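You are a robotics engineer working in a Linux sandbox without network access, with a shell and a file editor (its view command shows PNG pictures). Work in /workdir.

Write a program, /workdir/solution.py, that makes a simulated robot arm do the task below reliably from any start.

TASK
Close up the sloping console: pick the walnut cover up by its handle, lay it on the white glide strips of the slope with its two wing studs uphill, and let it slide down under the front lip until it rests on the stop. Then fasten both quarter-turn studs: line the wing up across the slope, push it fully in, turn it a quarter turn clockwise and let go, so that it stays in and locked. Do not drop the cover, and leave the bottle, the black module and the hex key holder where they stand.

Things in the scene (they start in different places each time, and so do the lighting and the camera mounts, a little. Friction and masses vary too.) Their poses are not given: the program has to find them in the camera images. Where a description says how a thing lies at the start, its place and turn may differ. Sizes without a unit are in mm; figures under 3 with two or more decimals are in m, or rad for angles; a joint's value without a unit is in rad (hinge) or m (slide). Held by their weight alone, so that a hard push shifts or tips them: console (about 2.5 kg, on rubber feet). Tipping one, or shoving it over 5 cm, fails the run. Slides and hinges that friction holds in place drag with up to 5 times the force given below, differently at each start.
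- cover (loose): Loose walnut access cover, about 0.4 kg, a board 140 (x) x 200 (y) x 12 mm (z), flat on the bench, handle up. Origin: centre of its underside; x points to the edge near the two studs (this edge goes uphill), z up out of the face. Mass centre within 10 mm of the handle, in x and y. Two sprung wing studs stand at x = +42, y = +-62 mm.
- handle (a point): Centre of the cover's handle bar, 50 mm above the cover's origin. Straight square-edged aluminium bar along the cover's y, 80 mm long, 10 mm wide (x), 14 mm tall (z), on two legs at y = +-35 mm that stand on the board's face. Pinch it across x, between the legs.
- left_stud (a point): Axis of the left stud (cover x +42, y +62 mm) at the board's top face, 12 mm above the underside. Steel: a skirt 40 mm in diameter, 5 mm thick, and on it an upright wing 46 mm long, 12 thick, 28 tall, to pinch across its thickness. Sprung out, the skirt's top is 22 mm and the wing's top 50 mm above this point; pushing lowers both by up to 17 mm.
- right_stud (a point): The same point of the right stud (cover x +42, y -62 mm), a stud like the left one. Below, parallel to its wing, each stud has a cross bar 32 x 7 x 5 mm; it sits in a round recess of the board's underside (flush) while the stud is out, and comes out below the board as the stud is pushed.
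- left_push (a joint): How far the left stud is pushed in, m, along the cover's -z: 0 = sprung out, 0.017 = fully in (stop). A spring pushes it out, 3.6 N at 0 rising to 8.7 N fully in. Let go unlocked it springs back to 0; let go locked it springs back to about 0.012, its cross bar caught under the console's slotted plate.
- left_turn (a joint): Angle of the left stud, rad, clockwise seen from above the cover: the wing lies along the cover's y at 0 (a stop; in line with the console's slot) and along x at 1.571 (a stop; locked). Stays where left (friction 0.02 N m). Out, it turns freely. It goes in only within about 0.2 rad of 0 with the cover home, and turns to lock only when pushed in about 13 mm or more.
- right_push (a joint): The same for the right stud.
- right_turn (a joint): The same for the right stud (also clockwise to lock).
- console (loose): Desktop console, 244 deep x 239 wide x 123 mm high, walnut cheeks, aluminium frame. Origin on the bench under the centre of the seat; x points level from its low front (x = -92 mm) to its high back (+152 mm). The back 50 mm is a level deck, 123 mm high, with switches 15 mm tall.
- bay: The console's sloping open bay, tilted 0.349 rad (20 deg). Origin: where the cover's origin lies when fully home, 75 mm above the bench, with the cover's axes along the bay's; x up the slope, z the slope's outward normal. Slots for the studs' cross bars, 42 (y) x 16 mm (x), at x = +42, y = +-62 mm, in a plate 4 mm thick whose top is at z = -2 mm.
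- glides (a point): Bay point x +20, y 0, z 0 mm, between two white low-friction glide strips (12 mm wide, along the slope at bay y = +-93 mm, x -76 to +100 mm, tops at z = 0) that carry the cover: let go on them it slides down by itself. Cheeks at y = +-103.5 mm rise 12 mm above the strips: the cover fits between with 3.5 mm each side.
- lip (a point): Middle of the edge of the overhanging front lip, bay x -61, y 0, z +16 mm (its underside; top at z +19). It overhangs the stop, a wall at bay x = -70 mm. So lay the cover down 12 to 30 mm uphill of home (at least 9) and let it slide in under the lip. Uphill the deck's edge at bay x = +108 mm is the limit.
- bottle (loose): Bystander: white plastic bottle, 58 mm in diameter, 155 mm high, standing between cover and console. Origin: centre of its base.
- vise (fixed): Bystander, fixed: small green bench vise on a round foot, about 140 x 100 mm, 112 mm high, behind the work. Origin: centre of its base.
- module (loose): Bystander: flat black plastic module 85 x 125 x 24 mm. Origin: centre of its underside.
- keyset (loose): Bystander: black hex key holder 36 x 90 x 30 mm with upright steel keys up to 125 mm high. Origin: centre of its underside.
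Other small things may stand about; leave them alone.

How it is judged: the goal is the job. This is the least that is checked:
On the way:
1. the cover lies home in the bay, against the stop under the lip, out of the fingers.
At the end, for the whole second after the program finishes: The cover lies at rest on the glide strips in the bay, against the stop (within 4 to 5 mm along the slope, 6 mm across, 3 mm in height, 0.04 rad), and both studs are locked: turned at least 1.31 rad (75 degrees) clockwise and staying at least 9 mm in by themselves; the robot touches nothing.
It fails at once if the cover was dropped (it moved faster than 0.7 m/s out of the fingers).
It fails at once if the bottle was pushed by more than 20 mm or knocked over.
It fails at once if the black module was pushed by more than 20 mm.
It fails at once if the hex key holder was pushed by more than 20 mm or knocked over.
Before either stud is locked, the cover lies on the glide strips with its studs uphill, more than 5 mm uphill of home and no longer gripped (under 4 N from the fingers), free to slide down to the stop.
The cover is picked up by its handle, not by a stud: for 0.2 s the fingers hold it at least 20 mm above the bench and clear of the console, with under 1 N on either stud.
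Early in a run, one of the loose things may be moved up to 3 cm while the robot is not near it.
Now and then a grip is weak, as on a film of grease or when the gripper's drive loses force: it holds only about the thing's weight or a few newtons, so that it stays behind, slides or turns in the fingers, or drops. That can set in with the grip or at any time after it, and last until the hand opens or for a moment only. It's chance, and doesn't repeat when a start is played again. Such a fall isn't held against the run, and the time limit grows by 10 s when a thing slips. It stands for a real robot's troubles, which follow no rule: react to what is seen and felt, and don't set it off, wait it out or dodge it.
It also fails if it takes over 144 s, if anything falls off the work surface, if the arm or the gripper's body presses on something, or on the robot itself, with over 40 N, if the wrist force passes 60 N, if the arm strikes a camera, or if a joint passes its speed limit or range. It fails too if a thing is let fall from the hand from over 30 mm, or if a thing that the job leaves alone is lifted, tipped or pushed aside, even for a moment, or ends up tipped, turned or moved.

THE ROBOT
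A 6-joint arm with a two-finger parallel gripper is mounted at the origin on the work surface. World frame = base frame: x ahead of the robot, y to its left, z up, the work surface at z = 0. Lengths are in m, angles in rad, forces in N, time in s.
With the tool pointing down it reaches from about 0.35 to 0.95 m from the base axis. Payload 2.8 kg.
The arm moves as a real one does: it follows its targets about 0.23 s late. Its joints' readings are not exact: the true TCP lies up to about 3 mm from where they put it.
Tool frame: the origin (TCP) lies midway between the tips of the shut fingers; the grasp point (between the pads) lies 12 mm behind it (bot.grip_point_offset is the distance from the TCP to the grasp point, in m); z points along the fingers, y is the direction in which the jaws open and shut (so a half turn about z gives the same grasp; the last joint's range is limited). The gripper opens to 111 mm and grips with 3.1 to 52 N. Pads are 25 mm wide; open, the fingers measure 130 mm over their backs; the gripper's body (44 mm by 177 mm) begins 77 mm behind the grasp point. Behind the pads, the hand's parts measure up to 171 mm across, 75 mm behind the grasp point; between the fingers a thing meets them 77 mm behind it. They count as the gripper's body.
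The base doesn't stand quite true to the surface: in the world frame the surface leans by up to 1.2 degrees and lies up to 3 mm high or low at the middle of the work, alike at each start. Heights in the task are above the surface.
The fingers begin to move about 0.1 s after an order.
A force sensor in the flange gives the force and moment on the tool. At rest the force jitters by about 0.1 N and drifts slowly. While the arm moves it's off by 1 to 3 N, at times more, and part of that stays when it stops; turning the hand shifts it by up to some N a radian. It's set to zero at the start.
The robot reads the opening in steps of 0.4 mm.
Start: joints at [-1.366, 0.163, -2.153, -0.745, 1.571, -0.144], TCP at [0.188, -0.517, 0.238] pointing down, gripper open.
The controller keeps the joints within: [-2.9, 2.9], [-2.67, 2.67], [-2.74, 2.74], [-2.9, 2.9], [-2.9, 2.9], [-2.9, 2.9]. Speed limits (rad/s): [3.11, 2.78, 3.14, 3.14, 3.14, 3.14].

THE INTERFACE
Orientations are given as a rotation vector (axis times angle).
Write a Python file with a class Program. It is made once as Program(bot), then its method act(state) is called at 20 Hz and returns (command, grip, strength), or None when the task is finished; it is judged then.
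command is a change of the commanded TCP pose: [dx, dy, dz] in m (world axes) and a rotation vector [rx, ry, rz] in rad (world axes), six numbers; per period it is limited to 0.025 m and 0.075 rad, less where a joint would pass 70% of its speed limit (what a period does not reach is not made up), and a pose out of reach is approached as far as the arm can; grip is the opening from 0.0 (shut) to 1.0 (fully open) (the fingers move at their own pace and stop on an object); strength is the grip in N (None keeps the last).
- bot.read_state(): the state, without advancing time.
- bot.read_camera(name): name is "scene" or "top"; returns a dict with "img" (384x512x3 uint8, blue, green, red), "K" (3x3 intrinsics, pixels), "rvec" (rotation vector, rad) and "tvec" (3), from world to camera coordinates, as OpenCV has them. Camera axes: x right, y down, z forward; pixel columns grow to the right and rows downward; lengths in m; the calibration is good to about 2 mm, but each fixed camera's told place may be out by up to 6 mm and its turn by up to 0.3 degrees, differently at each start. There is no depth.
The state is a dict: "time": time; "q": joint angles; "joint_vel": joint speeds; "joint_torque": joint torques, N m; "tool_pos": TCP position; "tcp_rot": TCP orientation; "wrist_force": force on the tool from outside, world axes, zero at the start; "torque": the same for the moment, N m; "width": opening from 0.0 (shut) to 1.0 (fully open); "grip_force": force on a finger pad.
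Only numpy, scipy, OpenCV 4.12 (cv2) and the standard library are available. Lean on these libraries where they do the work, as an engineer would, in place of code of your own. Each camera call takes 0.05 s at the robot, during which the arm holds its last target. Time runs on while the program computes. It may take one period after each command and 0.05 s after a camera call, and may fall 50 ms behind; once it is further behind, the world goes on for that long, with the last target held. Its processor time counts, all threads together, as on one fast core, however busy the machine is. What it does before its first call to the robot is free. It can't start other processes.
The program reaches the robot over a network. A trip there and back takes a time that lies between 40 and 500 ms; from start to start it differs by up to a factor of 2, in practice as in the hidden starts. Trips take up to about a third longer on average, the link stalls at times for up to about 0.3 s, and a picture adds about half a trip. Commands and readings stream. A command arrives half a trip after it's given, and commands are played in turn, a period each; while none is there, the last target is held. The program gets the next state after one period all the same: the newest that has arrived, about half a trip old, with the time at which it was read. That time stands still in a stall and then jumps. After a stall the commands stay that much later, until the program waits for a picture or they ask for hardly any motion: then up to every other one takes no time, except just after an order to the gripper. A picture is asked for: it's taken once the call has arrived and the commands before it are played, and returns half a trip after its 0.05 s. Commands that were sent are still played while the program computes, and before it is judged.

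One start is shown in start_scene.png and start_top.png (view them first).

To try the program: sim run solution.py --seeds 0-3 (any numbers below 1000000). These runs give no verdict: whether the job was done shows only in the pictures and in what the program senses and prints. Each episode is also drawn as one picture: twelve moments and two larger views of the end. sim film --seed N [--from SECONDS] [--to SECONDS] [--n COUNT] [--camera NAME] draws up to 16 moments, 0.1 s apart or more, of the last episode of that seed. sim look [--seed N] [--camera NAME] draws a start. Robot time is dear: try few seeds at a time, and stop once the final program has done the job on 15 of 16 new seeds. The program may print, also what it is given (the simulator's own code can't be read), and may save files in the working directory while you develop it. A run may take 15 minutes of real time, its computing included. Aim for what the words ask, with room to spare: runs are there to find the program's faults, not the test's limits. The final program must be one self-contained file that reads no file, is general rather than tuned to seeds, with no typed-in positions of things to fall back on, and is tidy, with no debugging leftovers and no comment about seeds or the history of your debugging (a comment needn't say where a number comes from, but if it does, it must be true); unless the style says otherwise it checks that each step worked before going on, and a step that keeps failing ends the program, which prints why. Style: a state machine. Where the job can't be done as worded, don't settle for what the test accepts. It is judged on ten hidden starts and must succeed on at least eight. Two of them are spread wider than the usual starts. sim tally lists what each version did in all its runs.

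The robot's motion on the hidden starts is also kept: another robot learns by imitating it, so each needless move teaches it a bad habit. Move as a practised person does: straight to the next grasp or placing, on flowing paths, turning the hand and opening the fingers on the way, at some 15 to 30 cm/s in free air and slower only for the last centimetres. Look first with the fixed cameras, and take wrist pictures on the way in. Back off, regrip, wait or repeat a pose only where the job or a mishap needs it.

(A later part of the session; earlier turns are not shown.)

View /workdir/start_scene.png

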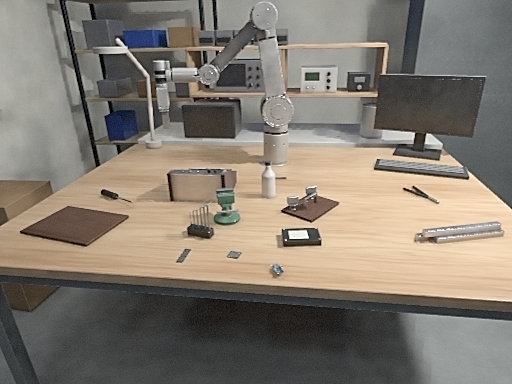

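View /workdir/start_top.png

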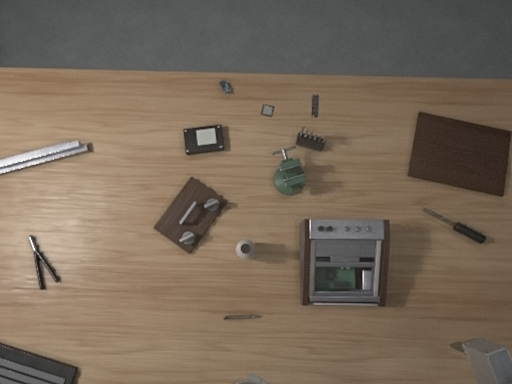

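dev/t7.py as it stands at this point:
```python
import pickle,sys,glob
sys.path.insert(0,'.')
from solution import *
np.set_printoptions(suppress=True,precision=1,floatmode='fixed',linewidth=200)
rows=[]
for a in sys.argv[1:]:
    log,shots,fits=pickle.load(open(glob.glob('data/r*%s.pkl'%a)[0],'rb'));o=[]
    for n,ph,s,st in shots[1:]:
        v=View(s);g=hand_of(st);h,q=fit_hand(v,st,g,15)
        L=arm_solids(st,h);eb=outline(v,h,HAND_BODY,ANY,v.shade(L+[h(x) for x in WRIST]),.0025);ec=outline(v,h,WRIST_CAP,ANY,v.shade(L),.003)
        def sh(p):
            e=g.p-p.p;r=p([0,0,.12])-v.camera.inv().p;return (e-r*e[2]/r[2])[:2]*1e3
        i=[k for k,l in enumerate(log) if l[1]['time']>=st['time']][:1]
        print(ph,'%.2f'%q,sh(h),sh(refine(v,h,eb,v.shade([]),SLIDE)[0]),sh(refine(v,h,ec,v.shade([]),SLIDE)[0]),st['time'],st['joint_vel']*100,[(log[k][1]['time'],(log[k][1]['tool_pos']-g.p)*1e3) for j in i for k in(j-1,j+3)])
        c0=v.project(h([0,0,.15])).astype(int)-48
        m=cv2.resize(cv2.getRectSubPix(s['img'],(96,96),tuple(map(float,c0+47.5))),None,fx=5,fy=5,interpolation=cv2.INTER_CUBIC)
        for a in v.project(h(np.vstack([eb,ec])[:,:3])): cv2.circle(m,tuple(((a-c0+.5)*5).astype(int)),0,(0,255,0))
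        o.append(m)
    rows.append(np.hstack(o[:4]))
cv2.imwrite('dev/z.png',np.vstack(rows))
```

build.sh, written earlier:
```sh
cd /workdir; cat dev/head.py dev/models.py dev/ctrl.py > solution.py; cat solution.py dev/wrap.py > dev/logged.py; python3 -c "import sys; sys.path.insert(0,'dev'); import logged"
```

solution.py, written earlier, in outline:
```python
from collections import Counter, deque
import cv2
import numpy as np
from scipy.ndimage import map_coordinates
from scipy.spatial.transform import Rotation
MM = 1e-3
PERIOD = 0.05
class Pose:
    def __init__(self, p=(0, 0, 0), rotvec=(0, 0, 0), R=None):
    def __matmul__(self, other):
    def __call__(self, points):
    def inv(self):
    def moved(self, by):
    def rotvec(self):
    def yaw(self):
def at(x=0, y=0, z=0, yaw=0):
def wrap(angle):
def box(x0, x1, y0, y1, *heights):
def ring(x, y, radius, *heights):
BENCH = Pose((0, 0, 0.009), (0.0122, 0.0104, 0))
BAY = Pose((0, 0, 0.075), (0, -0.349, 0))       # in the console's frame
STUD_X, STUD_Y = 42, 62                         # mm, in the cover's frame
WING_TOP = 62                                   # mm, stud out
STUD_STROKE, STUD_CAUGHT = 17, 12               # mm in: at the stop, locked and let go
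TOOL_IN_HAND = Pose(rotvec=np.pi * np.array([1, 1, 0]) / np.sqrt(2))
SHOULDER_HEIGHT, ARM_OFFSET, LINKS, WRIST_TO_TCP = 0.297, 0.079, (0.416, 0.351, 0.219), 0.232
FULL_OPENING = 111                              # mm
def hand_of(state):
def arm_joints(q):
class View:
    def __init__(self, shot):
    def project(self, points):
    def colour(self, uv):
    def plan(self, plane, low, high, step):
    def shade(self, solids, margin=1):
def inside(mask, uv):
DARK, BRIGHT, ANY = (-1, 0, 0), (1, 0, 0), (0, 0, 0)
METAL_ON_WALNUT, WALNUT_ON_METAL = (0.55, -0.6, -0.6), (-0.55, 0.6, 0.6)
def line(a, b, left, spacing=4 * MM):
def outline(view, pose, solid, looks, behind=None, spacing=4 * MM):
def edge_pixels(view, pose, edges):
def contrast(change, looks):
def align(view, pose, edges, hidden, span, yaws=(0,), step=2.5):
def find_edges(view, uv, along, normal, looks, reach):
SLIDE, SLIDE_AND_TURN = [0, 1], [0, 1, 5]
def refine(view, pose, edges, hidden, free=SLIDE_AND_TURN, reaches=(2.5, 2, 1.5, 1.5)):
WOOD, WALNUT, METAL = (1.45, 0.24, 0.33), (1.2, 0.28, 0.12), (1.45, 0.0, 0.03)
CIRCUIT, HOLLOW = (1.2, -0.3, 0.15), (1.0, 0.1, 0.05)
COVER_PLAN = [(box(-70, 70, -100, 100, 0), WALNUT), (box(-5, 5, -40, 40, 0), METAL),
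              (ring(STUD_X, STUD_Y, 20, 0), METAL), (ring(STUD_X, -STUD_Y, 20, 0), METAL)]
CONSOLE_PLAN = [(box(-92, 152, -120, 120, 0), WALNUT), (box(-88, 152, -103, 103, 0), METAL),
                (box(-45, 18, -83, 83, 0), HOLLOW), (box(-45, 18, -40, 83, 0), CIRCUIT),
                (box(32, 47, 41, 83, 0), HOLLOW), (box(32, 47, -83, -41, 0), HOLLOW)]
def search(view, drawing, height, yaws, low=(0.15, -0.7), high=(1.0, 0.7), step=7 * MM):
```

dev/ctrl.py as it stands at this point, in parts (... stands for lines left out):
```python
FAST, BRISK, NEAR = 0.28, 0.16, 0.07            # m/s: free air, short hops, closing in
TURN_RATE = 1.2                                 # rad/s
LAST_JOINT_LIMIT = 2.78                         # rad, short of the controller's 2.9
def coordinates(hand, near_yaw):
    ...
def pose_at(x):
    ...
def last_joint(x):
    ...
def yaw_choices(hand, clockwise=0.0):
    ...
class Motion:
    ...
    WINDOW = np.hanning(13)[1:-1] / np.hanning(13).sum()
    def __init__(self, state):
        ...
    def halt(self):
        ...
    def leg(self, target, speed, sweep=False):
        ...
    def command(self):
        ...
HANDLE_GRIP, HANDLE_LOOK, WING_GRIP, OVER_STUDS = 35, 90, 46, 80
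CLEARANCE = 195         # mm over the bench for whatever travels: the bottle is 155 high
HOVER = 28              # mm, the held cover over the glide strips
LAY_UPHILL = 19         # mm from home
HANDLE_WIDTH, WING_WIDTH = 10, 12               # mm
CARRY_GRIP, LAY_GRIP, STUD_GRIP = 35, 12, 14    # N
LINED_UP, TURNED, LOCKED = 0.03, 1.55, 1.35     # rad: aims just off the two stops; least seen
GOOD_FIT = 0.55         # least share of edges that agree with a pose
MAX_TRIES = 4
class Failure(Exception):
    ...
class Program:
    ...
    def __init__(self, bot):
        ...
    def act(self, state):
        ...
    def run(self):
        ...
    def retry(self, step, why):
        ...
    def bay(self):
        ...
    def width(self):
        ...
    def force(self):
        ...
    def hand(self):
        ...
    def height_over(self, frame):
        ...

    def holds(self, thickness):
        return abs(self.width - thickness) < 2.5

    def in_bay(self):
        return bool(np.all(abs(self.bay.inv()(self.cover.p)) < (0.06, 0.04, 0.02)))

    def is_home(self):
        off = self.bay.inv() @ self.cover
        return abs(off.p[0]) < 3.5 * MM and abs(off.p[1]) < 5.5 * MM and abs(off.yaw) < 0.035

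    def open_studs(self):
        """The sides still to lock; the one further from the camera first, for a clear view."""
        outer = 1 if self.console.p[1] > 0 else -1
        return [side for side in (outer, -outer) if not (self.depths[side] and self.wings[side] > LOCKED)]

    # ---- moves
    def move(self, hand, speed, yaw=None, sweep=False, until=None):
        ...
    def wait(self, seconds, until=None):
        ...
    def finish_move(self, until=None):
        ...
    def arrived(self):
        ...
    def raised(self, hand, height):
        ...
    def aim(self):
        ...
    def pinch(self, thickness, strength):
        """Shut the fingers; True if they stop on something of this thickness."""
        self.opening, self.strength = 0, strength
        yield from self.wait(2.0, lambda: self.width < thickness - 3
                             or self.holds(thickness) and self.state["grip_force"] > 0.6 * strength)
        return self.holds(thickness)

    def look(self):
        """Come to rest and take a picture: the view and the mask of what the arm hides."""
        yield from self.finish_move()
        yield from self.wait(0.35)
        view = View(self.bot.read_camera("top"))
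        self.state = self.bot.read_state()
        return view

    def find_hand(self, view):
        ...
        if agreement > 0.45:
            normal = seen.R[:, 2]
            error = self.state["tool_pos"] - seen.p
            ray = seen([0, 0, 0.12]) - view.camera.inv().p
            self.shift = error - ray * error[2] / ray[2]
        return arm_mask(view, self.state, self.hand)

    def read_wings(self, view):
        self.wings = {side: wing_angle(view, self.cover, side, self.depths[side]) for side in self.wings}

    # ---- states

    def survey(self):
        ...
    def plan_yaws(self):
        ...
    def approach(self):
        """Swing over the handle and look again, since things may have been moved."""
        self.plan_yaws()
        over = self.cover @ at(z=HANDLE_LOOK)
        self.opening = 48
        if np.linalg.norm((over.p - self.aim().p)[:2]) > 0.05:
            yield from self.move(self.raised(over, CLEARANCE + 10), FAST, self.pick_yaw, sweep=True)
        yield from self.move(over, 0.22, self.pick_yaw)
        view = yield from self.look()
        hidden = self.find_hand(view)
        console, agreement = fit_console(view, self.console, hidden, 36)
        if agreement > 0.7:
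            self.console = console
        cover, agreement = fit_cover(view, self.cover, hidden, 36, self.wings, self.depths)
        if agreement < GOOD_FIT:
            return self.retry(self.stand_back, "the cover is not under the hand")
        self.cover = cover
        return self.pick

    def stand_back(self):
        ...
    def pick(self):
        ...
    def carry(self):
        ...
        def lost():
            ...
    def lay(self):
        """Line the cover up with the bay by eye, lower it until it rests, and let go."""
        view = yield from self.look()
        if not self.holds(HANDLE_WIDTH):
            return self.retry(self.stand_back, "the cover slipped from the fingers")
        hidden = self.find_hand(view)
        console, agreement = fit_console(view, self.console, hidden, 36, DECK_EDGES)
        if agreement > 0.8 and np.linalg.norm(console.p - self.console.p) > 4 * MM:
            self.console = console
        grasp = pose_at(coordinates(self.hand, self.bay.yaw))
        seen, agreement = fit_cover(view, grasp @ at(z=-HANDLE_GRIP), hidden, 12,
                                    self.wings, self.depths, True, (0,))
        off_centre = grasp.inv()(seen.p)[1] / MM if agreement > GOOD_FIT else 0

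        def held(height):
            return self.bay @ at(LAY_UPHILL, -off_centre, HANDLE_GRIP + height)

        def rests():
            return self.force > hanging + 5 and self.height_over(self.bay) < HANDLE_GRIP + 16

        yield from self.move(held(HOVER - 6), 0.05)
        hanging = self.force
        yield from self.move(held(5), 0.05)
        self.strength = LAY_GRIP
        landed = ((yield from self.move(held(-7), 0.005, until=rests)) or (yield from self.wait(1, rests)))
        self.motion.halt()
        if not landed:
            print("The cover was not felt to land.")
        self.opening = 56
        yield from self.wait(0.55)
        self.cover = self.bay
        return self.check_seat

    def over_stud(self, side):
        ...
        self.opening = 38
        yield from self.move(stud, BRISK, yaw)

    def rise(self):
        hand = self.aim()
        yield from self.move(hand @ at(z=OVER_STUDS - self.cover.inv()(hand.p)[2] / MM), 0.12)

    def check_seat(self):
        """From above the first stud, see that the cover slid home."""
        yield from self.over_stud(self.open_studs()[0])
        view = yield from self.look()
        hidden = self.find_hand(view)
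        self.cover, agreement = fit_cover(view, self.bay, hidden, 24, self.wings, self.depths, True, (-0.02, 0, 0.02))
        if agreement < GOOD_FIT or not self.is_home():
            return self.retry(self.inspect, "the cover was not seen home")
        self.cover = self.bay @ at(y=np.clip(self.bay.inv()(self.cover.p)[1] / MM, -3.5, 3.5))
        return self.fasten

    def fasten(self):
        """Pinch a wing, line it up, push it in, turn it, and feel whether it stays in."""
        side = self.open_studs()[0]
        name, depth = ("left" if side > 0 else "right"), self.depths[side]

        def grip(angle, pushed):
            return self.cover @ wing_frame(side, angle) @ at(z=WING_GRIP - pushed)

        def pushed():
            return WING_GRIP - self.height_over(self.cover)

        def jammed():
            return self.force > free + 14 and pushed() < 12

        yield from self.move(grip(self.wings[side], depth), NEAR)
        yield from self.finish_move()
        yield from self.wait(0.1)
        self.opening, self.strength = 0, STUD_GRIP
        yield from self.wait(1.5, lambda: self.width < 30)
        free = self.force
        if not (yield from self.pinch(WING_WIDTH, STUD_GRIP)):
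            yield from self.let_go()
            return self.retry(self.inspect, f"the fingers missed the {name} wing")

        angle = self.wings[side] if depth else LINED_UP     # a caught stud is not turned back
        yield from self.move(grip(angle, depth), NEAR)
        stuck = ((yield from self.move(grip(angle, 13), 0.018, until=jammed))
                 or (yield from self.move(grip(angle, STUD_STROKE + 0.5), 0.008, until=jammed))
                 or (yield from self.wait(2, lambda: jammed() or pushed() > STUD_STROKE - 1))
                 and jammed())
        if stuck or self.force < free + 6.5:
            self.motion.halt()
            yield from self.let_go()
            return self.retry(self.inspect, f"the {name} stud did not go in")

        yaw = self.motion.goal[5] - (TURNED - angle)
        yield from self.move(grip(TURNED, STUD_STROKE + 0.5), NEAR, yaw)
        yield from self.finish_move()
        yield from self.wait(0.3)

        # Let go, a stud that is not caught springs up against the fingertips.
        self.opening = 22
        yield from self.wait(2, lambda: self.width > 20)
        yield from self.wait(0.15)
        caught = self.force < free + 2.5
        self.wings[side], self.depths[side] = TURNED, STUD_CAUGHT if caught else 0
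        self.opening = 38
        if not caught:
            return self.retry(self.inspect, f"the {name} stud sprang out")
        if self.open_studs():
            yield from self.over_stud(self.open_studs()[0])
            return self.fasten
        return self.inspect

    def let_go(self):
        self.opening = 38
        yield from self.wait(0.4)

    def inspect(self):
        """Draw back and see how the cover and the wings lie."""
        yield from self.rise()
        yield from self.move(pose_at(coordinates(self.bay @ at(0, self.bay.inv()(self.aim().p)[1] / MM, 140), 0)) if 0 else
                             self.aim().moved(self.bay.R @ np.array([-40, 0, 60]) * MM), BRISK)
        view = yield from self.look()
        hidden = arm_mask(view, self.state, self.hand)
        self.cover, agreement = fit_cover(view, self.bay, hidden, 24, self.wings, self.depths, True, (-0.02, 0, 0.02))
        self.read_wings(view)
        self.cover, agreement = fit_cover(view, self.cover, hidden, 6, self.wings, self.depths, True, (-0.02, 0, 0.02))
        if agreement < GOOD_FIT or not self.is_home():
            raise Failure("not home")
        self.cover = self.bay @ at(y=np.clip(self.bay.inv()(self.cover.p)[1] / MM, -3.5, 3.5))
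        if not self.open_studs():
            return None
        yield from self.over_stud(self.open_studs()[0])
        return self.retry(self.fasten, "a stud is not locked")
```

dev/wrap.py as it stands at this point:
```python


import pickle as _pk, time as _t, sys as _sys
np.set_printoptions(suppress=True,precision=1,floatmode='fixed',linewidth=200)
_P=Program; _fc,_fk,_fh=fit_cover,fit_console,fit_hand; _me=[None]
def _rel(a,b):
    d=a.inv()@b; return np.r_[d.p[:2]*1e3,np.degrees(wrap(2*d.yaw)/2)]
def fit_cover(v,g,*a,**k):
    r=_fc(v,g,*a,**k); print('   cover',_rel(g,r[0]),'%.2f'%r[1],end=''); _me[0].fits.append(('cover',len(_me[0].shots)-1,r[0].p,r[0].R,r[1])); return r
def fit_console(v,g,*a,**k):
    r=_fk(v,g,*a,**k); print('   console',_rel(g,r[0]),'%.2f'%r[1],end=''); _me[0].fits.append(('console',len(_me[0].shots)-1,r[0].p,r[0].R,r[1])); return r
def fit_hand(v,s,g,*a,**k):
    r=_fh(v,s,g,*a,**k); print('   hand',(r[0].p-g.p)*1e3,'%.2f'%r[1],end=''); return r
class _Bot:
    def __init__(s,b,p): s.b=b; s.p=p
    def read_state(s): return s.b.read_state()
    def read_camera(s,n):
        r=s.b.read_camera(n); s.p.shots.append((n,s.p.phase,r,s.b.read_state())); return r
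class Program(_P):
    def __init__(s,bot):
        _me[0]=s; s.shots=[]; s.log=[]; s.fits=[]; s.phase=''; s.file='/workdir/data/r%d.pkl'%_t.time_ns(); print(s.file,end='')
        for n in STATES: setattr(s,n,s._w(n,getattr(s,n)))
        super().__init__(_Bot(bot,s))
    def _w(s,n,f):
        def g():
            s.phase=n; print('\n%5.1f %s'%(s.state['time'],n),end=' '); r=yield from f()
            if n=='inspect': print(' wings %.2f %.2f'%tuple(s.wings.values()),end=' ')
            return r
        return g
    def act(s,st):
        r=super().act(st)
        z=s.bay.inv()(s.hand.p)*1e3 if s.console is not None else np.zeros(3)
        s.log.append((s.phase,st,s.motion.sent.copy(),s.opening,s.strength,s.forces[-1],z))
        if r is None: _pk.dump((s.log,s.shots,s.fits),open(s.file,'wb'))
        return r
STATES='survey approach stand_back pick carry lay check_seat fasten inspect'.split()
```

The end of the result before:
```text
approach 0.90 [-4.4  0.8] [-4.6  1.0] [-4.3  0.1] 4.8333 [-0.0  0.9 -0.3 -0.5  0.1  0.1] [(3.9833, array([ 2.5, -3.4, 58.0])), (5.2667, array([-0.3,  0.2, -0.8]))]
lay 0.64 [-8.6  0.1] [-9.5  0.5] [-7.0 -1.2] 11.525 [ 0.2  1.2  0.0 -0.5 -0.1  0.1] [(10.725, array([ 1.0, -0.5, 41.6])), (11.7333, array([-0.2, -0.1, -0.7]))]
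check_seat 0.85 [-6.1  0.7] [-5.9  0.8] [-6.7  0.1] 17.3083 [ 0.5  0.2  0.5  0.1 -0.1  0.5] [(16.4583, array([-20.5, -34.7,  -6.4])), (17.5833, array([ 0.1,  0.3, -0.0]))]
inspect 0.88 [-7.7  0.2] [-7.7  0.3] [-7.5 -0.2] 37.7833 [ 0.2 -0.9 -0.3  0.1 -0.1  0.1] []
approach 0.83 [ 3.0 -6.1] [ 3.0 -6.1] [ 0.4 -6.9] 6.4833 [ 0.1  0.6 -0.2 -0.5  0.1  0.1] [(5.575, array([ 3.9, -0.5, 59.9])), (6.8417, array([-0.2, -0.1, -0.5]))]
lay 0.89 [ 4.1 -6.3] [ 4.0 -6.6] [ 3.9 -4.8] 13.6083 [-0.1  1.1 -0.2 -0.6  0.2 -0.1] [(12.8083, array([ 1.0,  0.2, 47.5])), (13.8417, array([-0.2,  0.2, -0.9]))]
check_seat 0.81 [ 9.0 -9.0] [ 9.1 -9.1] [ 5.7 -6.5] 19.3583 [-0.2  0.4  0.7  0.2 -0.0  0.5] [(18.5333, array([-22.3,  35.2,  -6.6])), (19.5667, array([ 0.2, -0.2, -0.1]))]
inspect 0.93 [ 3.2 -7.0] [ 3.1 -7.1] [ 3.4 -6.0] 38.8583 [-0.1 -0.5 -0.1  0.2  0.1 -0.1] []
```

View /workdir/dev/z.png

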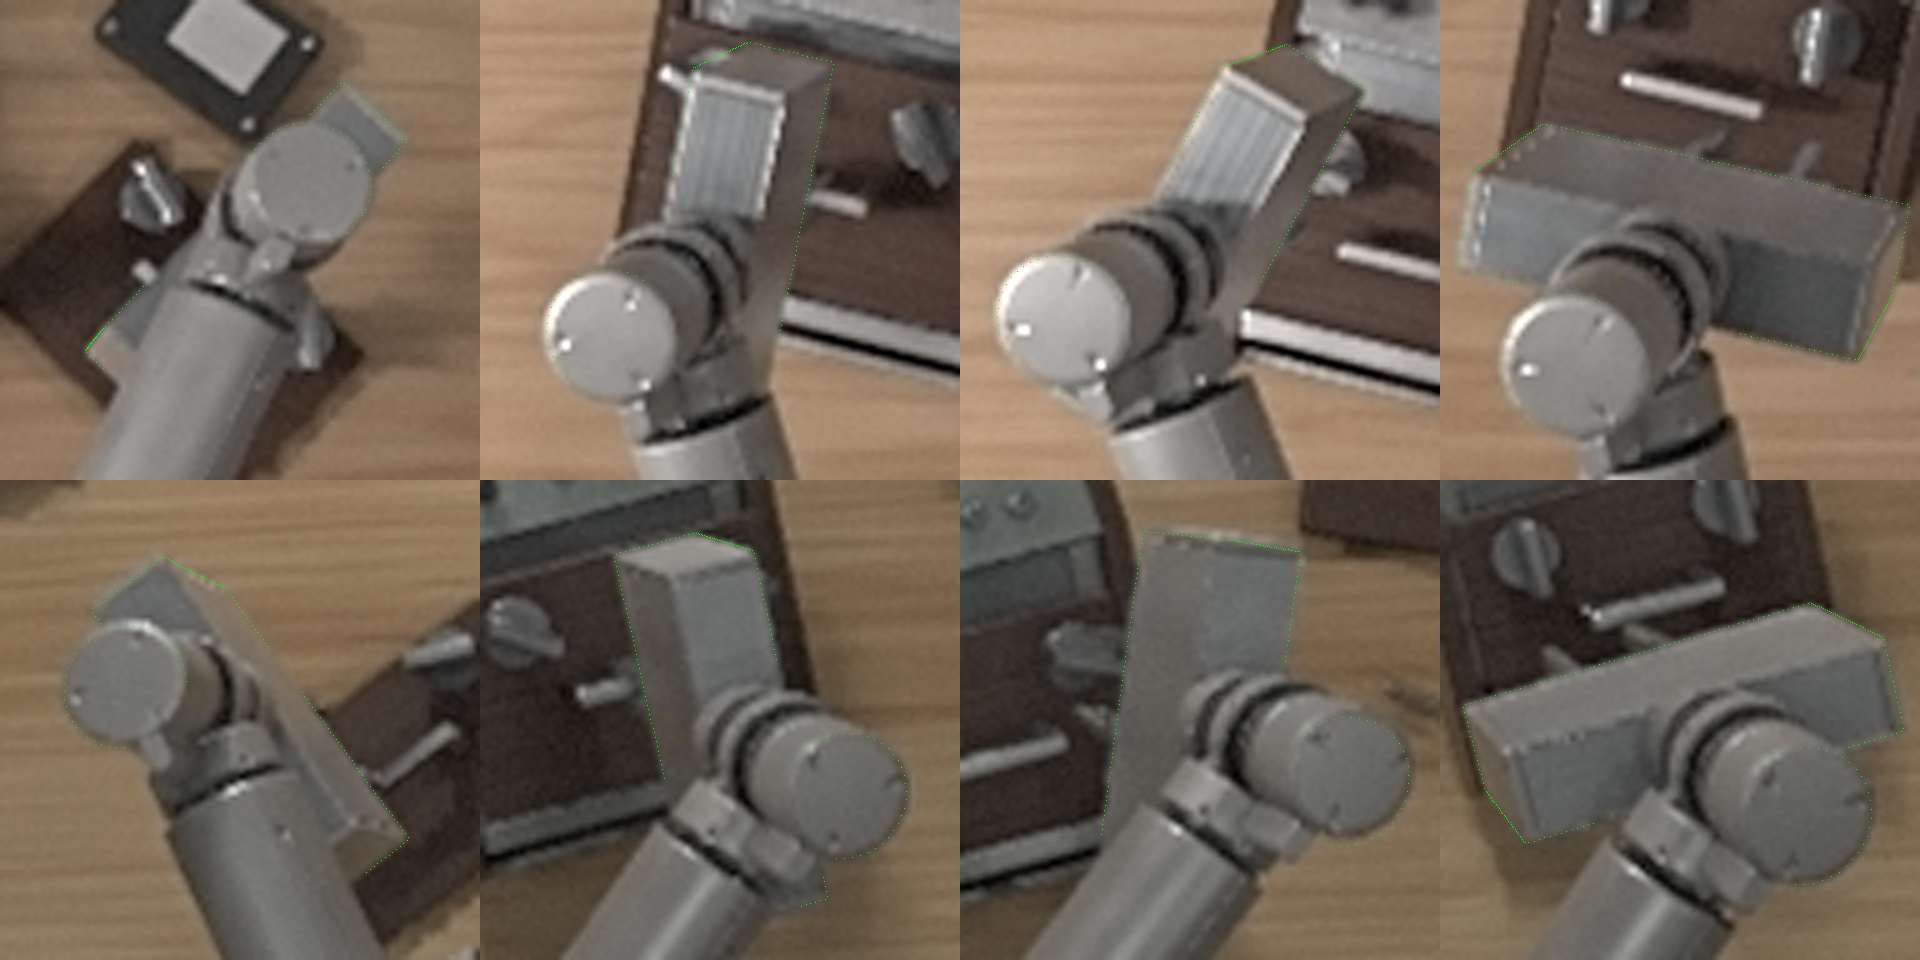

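```bash
cd /workdir; python3 - <<'E'
s=open('dev/ctrl.py').read()
def rep(a,b,n=1):
    global s
    assert s.count(a)>=1,a
    s=s.replace(a,b)
def between(a,b,new):
    global s
    i=s.index(a); j=s.index(b,i) if b else len(s); s=s[:i]+new+s[j:]
between("    def look(self):","    def read_wings",'''    def look(self, settle):
        """Come to rest and take a picture."""
        yield from self.finish_move()
        yield from self.wait(settle)
        view = View(self.bot.read_camera("top"))
        self.state = self.bot.read_state()
        return view

    def calibrate(self, view, seen):
        """Set `shift`, level with the bench, so that the TCP is where the camera shows it."""
        error = self.state["tool_pos"] - seen
        ray = seen - view.camera.inv().p
        self.shift = error - ray * error[2] / ray[2]

    def find_hand(self, view):
        """Calibrate on the hand's outline; returns the mask of what the arm hides."""
        seen, agreement = fit_hand(view, self.state, self.hand, 6 if self.shift.any() else 15)
        if agreement > 0.45:
            self.calibrate(view, seen.p)
        return arm_mask(view, self.state, self.hand)

    def find_in_bay(self, view):
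        """Fit the cover in the bay; True if it lies on the glide strips."""
        hidden = arm_mask(view, self.state, self.hand)
        self.cover, agreement = fit_cover(view, self.bay @ at(x=12), hidden, 27, self.wings, self.depths,
                                          True, (-0.03, 0, 0.03))
        off = self.bay.inv() @ self.cover
        return agreement > GOOD_FIT and off.p[0] > -3 * MM and abs(off.p[1]) < 5.5 * MM and abs(off.yaw) < 0.05

''')
between("    def is_home(self):","    def open_studs",'''    def is_home(self):
        off = self.bay.inv() @ self.cover
        return off.p[0] < 3.2 * MM and abs(off.yaw) < 0.03

''')
rep('''        yield from self.move(over, 0.22, self.pick_yaw)
        view = yield from self.look()''','''        yield from self.move(over, 0.22, self.pick_yaw)
        view = yield from self.look(0.45)''')
between("        view = yield from self.look()\n        if not self.holds(HANDLE","        def held(",'''        view = yield from self.look(0.45)
        if not self.holds(HANDLE_WIDTH):
            return self.retry(self.stand_back, "the cover slipped from the fingers")
        hanging = self.state["wrist_force"] @ self.hand.R[:, 2]
        hidden = self.find_hand(view)
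        console, agreement = fit_console(view, self.console, hidden, 36, DECK_EDGES)
        if agreement > 0.8 and np.linalg.norm(console.p - self.console.p) > 4 * MM:
            self.console = console
        grasp = pose_at(coordinates(self.hand, self.bay.yaw))
        seen, agreement = fit_cover(view, grasp @ at(z=-HANDLE_GRIP), hidden, 12,
                                    self.wings, self.depths, True, (0,))
        off_centre = 0
        if agreement > GOOD_FIT:
            # The jaws centre the handle, so the cover is a second witness of where the hand is.
            across, along, _ = grasp.inv()(seen.p)
            hand_error = np.clip([0.6 * across, 0.3 * along, 0], -2 * MM, 2 * MM)
            self.calibrate(view, grasp(hand_error))
            off_centre = (along - hand_error[1]) / MM

''')
rep("        hanging = self.force\n","")
rep("held(-7), 0.005","held(-10), 0.005")
between("    def check_seat(self):","    def fasten(",'''    def check_seat(self):
        """From above the first stud, see that the cover slid home."""
        yield from self.over_stud(self.open_studs()[0])
        view = yield from self.look(0.15)
        if not (self.find_in_bay(view) and self.is_home()):
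            return self.retry(self.inspect, "the cover was not seen home")
        return self.fasten

''')
between("    def fasten(",None,'''    def fasten(self):
        """Pinch a wing, line it up, push it in, turn it, and feel whether it stays in."""
        side = self.open_studs()[0]
        name, depth = ("left" if side > 0 else "right"), self.depths[side]
        seat = self.bay @ at(y=np.clip(self.bay.inv()(self.cover.p)[1] / MM, -3.5, 3.5))
        bottom = STUD_STROKE + 1        # the arm and the pads give about a millimetre

        def grip(angle, pushed, downhill=0):
            return seat @ at(x=-downhill) @ wing_frame(side, angle) @ at(z=WING_GRIP - pushed)

        def pushed():
            return WING_GRIP - self.height_over(seat)

        def jammed():
            return self.force > free + 14 and pushed() < 12

        yield from self.move(grip(self.wings[side], depth), NEAR)
        yield from self.finish_move()
        self.opening, self.strength = 0, STUD_GRIP
        yield from self.wait(1.5, lambda: self.width < 30)
        free = self.force
        if not (yield from self.pinch(WING_WIDTH, STUD_GRIP)):
            yield from self.let_go(38)
            return self.retry(self.inspect, f"the fingers missed the {name} wing")

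        angle = self.wings[side] if depth else LINED_UP     # a caught stud is not turned back
        yield from self.move(grip(angle, depth), NEAR)
        stuck = ((yield from self.move(grip(angle, 13), 0.018, until=jammed))
                 or (yield from self.move(grip(angle, bottom), 0.01, until=jammed)))
        if not stuck:
            yield from self.wait(2, lambda: jammed() or pushed() > STUD_STROKE - 2)
        if stuck or jammed() or self.force < free + 6:
            self.motion.halt()
            yield from self.let_go(38)
            return self.retry(self.inspect, f"the {name} stud did not go in")

        # Leaning a little downhill keeps the cover on its stop.
        yield from self.move(grip(TURNED, bottom, downhill=0.7), NEAR, self.motion.goal[5] - (TURNED - angle))
        yield from self.finish_move()
        yield from self.wait(0.25)

        # A wing that lags holds the jaws apart; a stud that is not caught springs up to the fingertips.
        self.opening, turned = 22, False
        for _ in range(round(1.8 / PERIOD)):
            if self.state["grip_force"] > 0.7 * STUD_GRIP or self.holds(WING_WIDTH):
                turned = self.holds(WING_WIDTH)
            if self.width > 21:
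                break
            yield
        yield from self.wait(0.15)
        caught = self.force < free + 2.5
        self.wings[side], self.depths[side] = TURNED, STUD_CAUGHT if caught else 0
        self.opening = 38
        if not (turned and caught):
            return self.retry(self.inspect, f"the {name} stud did not lock")
        if self.open_studs():
            yield from self.over_stud(self.open_studs()[0])
            return self.fasten
        return self.inspect

    def let_go(self, opening):
        self.opening = opening
        yield from self.wait(0.5)

    def inspect(self):
        """Draw back and see how the cover and the wings lie."""
        yield from self.rise()
        aside = np.clip(self.bay.inv()(self.aim().p)[1] / MM, -STUD_Y, STUD_Y)
        turn = (self.bay.inv() @ self.aim()).yaw
        yield from self.move(self.bay @ at(0, aside, 140, turn), BRISK)
        view = yield from self.look(0.15)
        if self.find_in_bay(view):
            self.read_wings(view)
        else:
            raise Failure("not in bay")
        if not self.is_home():
            return self.retry(self.seat, "the cover is short of its stop")
        if not self.open_studs():
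            return None
        yield from self.over_stud(self.open_studs()[0])
        return self.retry(self.fasten, "a stud is not locked")

    def seat(self):
        """Draw a cover that stopped short down to its stop, by the handle."""
        grasp = self.cover @ at(z=HANDLE_GRIP)
        yaw = min(yaw_choices(grasp), key=lambda c: abs(c - self.motion.goal[5]))
        self.opening = 38
        yield from self.move(self.cover @ at(z=OVER_STUDS), BRISK, yaw)
        yield from self.move(grasp, NEAR)
        yield from self.finish_move()
        if (yield from self.pinch(HANDLE_WIDTH, LAY_GRIP)):
            yield from self.move(self.bay @ at(0, self.bay.inv()(grasp.p)[1] / MM, HANDLE_GRIP), 0.02)
            yield from self.finish_move()
        yield from self.let_go(38)
        return self.inspect
''')
rep("        self.opening = 56\n        yield from self.wait(0.55)\n","        yield from self.let_go(56)\n")
open('dev/ctrl.py','w').write(s)
E
sed -i "s/fasten inspect'/fasten inspect seat'/" dev/wrap.py
sh dev/build.sh && time sim run dev/logged.py --seeds 1-8 | grep -v drawn
```

```text
seed 1: ran (39.69 s, 0.55 s of it while the program computed)
  peaks (forces smoothed over 0.04 s; joint_speed as a share of its limit): {'wrist_N': 23.31, 'joint_speed': 0.37}
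  printed:
    /workdir/data/r1799218881752466904.pkl
      0.0 survey    console [ 0.4 -1.8  0.7] 0.94   cover [-0.6 -0.9 -3.9] 0.87
      0.0 approach    hand [-3.0  6.0  0.1] 0.86   console [-0.0 -0.0  0.0] 0.94   cover [-18.2  -9.3   0.1] 0.86
      6.6 pick 
      8.9 carry 
     12.3 lay    hand [-1.1 -0.0 -0.4] 0.89   console [-0.7  0.6 -0.2] 0.97   cover [0.3 0.7 0.0] 0.77
     17.2 check_seat    cover [-10.5  -1.8   0.2] 0.62
     19.5 fasten 
     28.2 fasten 
     35.7 inspect    cover [-10.6  -1.2   0.3] 0.79 wings 1.55 1.55 The cover is home and both studs are locked.
seed 2: ran (37.72 s, 0.54 s of it while the program computed)
  peaks (forces smoothed over 0.04 s; joint_speed as a share of its limit): {'wrist_N': 25.76, 'joint_speed': 0.42}
  printed:
    /workdir/data/r1799218881781196584.pkl
      0.0 survey    console [0.3 4.1 0.4] 0.95   cover [-2.7 -2.0  0.8] 0.82
      0.0 approach    hand [ 6.6 -2.0 -0.1] 0.86   console [ 3.8 28.8 -0.0] 0.94   cover [ 0.8 -0.1  0.5] 0.90
      5.7 pick 
      7.8 carry 
     10.6 lay    hand [1.3 2.6 0.3] 0.78   console [-0.2 -0.4  0.2] 0.99   cover [-1.0 -0.5  0.0] 0.61
     15.2 check_seat    cover [-11.1   0.7  -0.3] 0.68
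     17.7 fasten 
     26.4 fasten 
     33.8 inspect    cover [-10.2   0.9  -0.0] 0.93 wings 1.55 1.50 The cover is home and both studs are locked.
seed 3: ran (38.52 s, 0.56 s of it while the program computed)
  peaks (forces smoothed over 0.04 s; joint_speed as a share of its limit): {'wrist_N': 22.94, 'joint_speed': 0.37}
  printed:
    /workdir/data/r1799218881750354172.pkl
      0.0 survey    console [-1.6 -1.7  2.4] 0.91   cover [-0.3  2.9 -5.1] 0.94
      0.0 approach    hand [ 0.5 -2.0 -0.0] 0.41   console [-0.1 -0.2 -0.0] 0.89   cover [-0.2 -0.4  0.2] 0.98
      5.9 pick 
      8.2 carry 
     10.7 lay    hand [ 1.4 -4.9  0.4] 0.83   console [-0.1  0.3  0.1] 0.96   cover [-0.8  6.3  0.0] 0.89
     15.7 check_seat    cover [-11.1  -1.3  -0.1] 0.83
     18.2 fasten 
     27.0 fasten 
     34.5 inspect    cover [-10.1  -3.5   0.0] 0.99 wings 1.55 1.50 The cover is home and both studs are locked.
seed 4: ran (36.64 s, 0.57 s of it while the program computed)
  peaks (forces smoothed over 0.04 s; joint_speed as a share of its limit): {'wrist_N': 24.27, 'joint_speed': 0.47}
  printed:
    /workdir/data/r1799218881715978878.pkl
      0.0 survey    console [ 0.2  5.6 -0.3] 0.94   cover [ 6.0 -0.4  0.7] 0.84
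      0.0 approach    hand [-6.1 -0.8  0.1] 0.90   console [ 0.0  0.0 -0.0] 0.94   cover [ 0.1  0.3 -0.1] 0.87
      4.2 pick 
      6.4 carry 
     11.1 lay    hand [ 5.2 -1.1  1.9] 0.74   console [-1.0 -0.4  0.2] 1.00   cover [-0.8 -2.1  0.0] 0.72
     15.5 check_seat    cover [-10.7   1.8  -0.5] 0.78
     17.5 fasten 
     25.9 fasten 
     32.8 inspect    cover [-10.7   1.7  -0.3] 0.98 wings 1.50 1.55 The cover is home and both studs are locked.
seed 5: ran (36.82 s, 0.66 s of it while the program computed)
  peaks (forces smoothed over 0.04 s; joint_speed as a share of its limit): {'wrist_N': 27.61, 'joint_speed': 0.53}
  printed:
    /workdir/data/r1799218912458795817.pkl
      0.0 survey    console [-1.1 -7.4  5.6] 0.98   cover [ 2.8 -3.7 -0.1] 0.88
      0.0 approach    hand [-1.1 -3.6 -0.0] 0.73   console [ 0.0 -0.0 -0.0] 0.98   cover [-10.0  21.3  -0.6] 0.93
      5.9 pick 
      8.0 carry 
     11.5 lay    hand [-1.3  2.6 -0.5] 0.82   console [-1.0  0.3 -0.0] 1.00   cover [-1.1 -0.2  0.0] 0.85
     15.9 check_seat    cover [-11.2  -0.7  -0.0] 0.80
     18.0 fasten 
     26.0 fasten 
     33.1 inspect    cover [-10.8  -0.5   0.0] 0.87 wings 1.55 1.55 The cover is home and both studs are locked.
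seed 6: ran (42.02 s, 0.69 s of it while the program computed)
  peaks (forces smoothed over 0.04 s; joint_speed as a share of its limit): {'wrist_N': 23.46, 'joint_speed': 0.41}
  printed:
    /workdir/data/r1799218914472340227.pkl
      0.0 survey    console [-0.1  7.2 -3.4] 0.91   cover [-4.1  1.9 -3.6] 0.77
      0.0 approach    hand [-2.3 -4.1 -0.0] 0.85   console [-0.0 -0.1  0.0] 0.90   cover [ 0.6 -0.7  0.4] 0.67
      4.8 pick 
      6.9 carry 8.0 s: the cover slipped from the fingers; trying again.
    
      8.0 approach    hand [-0.5  0.7  0.0] 0.87   console [-0.0  0.1 -0.0] 0.90   cover [-6.9  0.0 -0.7] 0.73
     10.5 pick 
     12.6 carry 
     15.7 lay    hand [0.7 0.2 0.2] 0.76   console [-1.0  0.1 -0.2] 0.92   cover [-1.5 -0.5  0.0] 0.64
     20.1 check_seat    cover [-11.9   2.7  -0.3] 0.70
     22.4 fasten 
     31.2 fasten 
     38.1 inspect    cover [-10.6   3.1   0.2] 0.91 wings 1.50 1.50 The cover is home and both studs are locked.
seed 7: ran (37.15 s, 0.62 s of it while the program computed)
  peaks (forces smoothed over 0.04 s; joint_speed as a share of its limit): {'wrist_N': 28.05, 'joint_speed': 0.37}
  printed:
    /workdir/data/r1799218915294690535.pkl
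      0.0 survey    console [-2.3 -0.6  4.4] 0.97   cover [ 1.2  0.0 -5.6] 0.87
      0.0 approach    hand [-1.5 -3.2 -0.0] 0.88   console [21.7 11.3 -0.2] 0.98   cover [-0.2 -0.1  0.3] 0.86
      6.0 pick 
      8.1 carry 
     10.8 lay    hand [-5.5  0.3 -1.9] 0.74   console [-0.3 -0.1 -0.0] 0.99   cover [6.1 2.6 0.0] 0.87
     15.3 check_seat    cover [-11.2   0.1   0.2] 0.86
     17.6 fasten 
     26.1 fasten 
     33.3 inspect    cover [-9.1 -2.0 -0.2] 0.96 wings 1.55 1.55 The cover is home and both studs are locked.
seed 8: ran (38.12 s, 0.59 s of it while the program computed)
  peaks (forces smoothed over 0.04 s; joint_speed as a share of its limit): {'wrist_N': 26.49, 'joint_speed': 0.44}
  printed:
    /workdir/data/r1799218915628755094.pkl
      0.0 survey    console [-5.0  5.6 -3.8] 0.92   cover [-2.9  2.4 -0.2] 0.89
      0.0 approach    hand [-0.9 -4.8 -0.0] 0.86   console [ 0.0  0.0 -0.1] 0.89   cover [ 1.6 17.2  0.4] 0.91
      4.6 pick 
      6.9 carry 
     10.6 lay    hand [4.2 1.3 1.6] 0.71   console [-0.4  0.0  0.1] 0.99   cover [-1.4 -0.3  0.0] 0.78
     15.5 check_seat    cover [-11.4   0.9   0.1] 0.74
     18.0 fasten 
     26.7 fasten 
     34.0 inspect    cover [-10.8   0.6  -0.3] 0.99 wings 1.55 1.55 The cover is home and both studs are locked.
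8 run

real	1m26.131s
user	0m0.026s
sys	0m0.011s
```

```bash
cd /workdir; cat > dev/t8.py <<'E'
import pickle,sys,glob
sys.path.insert(0,'.')
from solution import *
import solution as S
np.set_printoptions(suppress=True,precision=1,floatmode='fixed',linewidth=220)
cases=[]
for f in sorted(glob.glob('data/r*.pkl')):
    log,shots,fits=pickle.load(open(f,'rb'))
    for k,(n,ph,s,st) in enumerate(shots):
        if ph=='lay' and shots[k-1][1]=='approach':
            c=[[Pose(x[2],R=x[3]) for x in fits if x[0]=='cover' and x[1]==j] for j in(k-1,k)]
            g=[l[1] for l in log if l[0]=='carry' and l[1]['time']>shots[k-1][3]['time']][0]
            if c[1]: cases.append((View(shots[k-1][2]),shots[k-1][3],c[0][-1],g,View(s),st,c[1][-1]))
def variant(capsp,crease,looks=ANY):
  def f(view,state,guess,span):
    links, wrist = arm_solids(state, guess), [guess(s) for s in WRIST]
    m=view.shade(links + wrist)
    e=[outline(view, guess, HAND_BODY, ANY, m, 2.5 * MM),outline(view, guess, WRIST_CAP, ANY, view.shade(links), capsp * MM)]
    if crease: e.append(outline(view,guess,HAND_BODY[4:],ANY,m,crease*MM))
    e=np.vstack(e);z=view.shade([])
    return refine(view, align(view, guess, e, z, span,step=1.5), e, z, SLIDE, (2,1.5,1.2))
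  return f
for name,f in [('now',fit_hand),('cap3',variant(3,0)),('cap2',variant(1.5,0)),('cap3cr',variant(3,4)),('cap8cr',variant(8,4))]:
    X=[];Y=[];Q=[];D=[]
    for v0,s0,c0,g,v1,s1,c1 in cases:
        h0,q0=f(v0,s0,hand_of(s0),15);h1,q1=f(v1,s1,hand_of(s1),15)
        y0=-c0.inv()(g['tool_pos']+h0.p-s0['tool_pos'])[1];d=-c1.inv()(h1.p)
        X.append(d[0]*1e3);Y.append((d[1]-y0)*1e3);Q.append(min(q0,q1)*10)
    print(name,'x',np.array(X),np.mean(X).round(1),np.std(X).round(2),'\n   y',np.array(Y),np.std(Y).round(2),'\n   q',np.array(Q))
E
python3 dev/t8.py; python3 dev/t7.py 354172 690535 978878
```

View /workdir/dev/z.png

```text
now x [ 0.5 -3.6 -0.8 -0.9  0.4 -1.7 -1.0 -1.3  6.2 -1.7] -0.4 2.45 
   y [ 0.6  0.9 -2.2  4.2  0.5 -0.4  0.4 -1.2  2.5  0.1] 1.71 
   q [8.3 6.4 7.4 4.1 8.6 8.3 7.3 7.4 7.6 7.1]
cap3 x [ 0.7 -1.8 -1.0 -0.6  0.6 -1.6 -1.0 -1.3  2.7 -1.7] -0.5 1.33 
   y [ 0.9  0.6 -2.1  2.2  0.8 -0.4  0.3 -1.3  2.2  0.2] 1.28 
   q [7.6 7.2 7.8 5.9 8.1 8.2 7.4 7.8 6.8 7.5]
cap2 x [ 0.9 -1.7 -1.1 -0.2  0.8 -1.2 -1.3 -1.3  1.8 -1.6] -0.5 1.16 
   y [ 1.1  0.4 -2.4  2.8  1.1 -0.3 -0.6 -1.1  2.5  0.3] 1.51 
   q [7.4 7.2 7.8 6.7 7.6 8.5 6.4 7.5 7.3 7.4]
cap3cr x [ 1.0 -1.8 -0.8 -0.5  0.8 -1.4 -1.0 -1.5  6.4 -1.8] -0.0 2.36 
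   y [ 1.5  0.7 -2.4  1.1  1.2 -0.9  0.2 -1.3  3.4  0.0] 1.55 
   q [7.3 7.9 7.9 7.5 7.8 8.7 7.1 7.0 6.3 7.0]
cap8cr x [ 0.9 -1.9 -0.7 -0.8  0.8 -1.6 -0.9 -1.5  6.4 -1.8] -0.1 2.37 
   y [ 1.4  1.0 -2.5  0.8  1.2 -1.0  0.3 -1.5  3.3 -0.1] 1.58 
   q [7.7 7.9 8.1 7.4 7.9 8.6 7.2 7.0 6.5 7.1]
approach 0.41 [-0.5  2.0] [-0.2  1.2] [-1.8  3.2] 5.8917 [ 0.0  0.8 -0.2 -0.4  0.2  0.1] [(5.075, array([ 3.2, -1.3, 48.2])), (6.2917, array([-0.3, -0.0, -0.7]))]
lay 0.83 [-1.5  5.0] [-1.7  4.9] [-0.5  5.5] 12.4917 [-0.1  0.5 -0.1 -0.4 -0.0 -0.0] [(11.55, array([ 3.1,  4.0, 38.0])), (12.6833, array([-0.1,  0.0, -0.2]))]
check_seat 0.61 [ 7.3 -6.3] [ 7.5 -6.3] [ 1.4 -2.5] 18.2 [-0.6  0.1  0.8  0.3  0.3  0.9] [(17.1167, array([-14.0,  58.1, -27.4])), (18.3917, array([ 0.1, -0.5,  0.2]))]
inspect 0.77 [-3.4  5.5] [-3.4  5.6] [-2.1  4.2] 36.9 [-0.4 -1.2 -0.5  0.6  0.2 -0.5] []
approach 0.88 [1.5 3.2] [1.7 3.3] [1.0 2.6] 6.0 [ 0.0  0.9 -0.3 -0.2  0.1 -0.1] [(5.25, array([ 3.2, -0.3, 37.2])), (6.35, array([-0.3, -0.0, -0.7]))]
lay 0.76 [7.1 2.7] [7.3 2.6] [2.6 3.6] 12.475 [-0.0  0.7 -0.2 -0.2 -0.1 -0.1] [(11.7, array([ 4.8,  3.9, 29.3])), (12.6667, array([-0.2,  0.0, -0.4]))]
check_seat 0.78 [ 4.9 -3.5] [ 4.9 -3.4] [ 4.5 -4.6] 17.5583 [-0.7  0.1  1.7  0.8  0.4  2.6] [(16.7583, array([ -7.6,  54.5, -12.4])), (17.775, array([ 0.6, -0.9,  0.5]))]
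inspect 0.80 [-0.8  2.2] [-0.9  2.2] [-0.2  1.2] 35.575 [-0.8 -0.7 -1.0  0.5 -0.0 -0.3] []
approach 0.90 [6.1 0.8] [5.9 1.0] [ 7.0 -1.0] 4.2417 [ 0.0  0.7 -0.3 -0.2  0.0 -0.0] [(3.6, array([-0.1, -3.1, 15.6])), (4.675, array([-0.2,  0.2, -0.6]))]
lay 0.74 [0.7 1.4] [0.8 1.4] [0.2 1.7] 12.525 [ 0.0  1.4 -0.4 -0.8 -0.3 -0.2] [(11.9917, array([ 2.4,  2.1, 11.0])), (12.825, array([-0.4, -0.3, -1.0]))]
check_seat 0.74 [2.7 8.9] [3.2 8.3] [3.1 9.7] 17.5333 [ 2.8  1.1  4.1  2.4 -1.2  7.0] [(16.975, array([-20.2, -33.9,  -9.6])), (17.6917, array([ 0.1,  1.7, -1.4]))]
inspect 0.75 [-2.1  1.8] [-2.1  1.8] [-2.8  2.3] 35.0667 [ 1.0 -2.0 -1.0  3.2 -0.2  1.0] []
```

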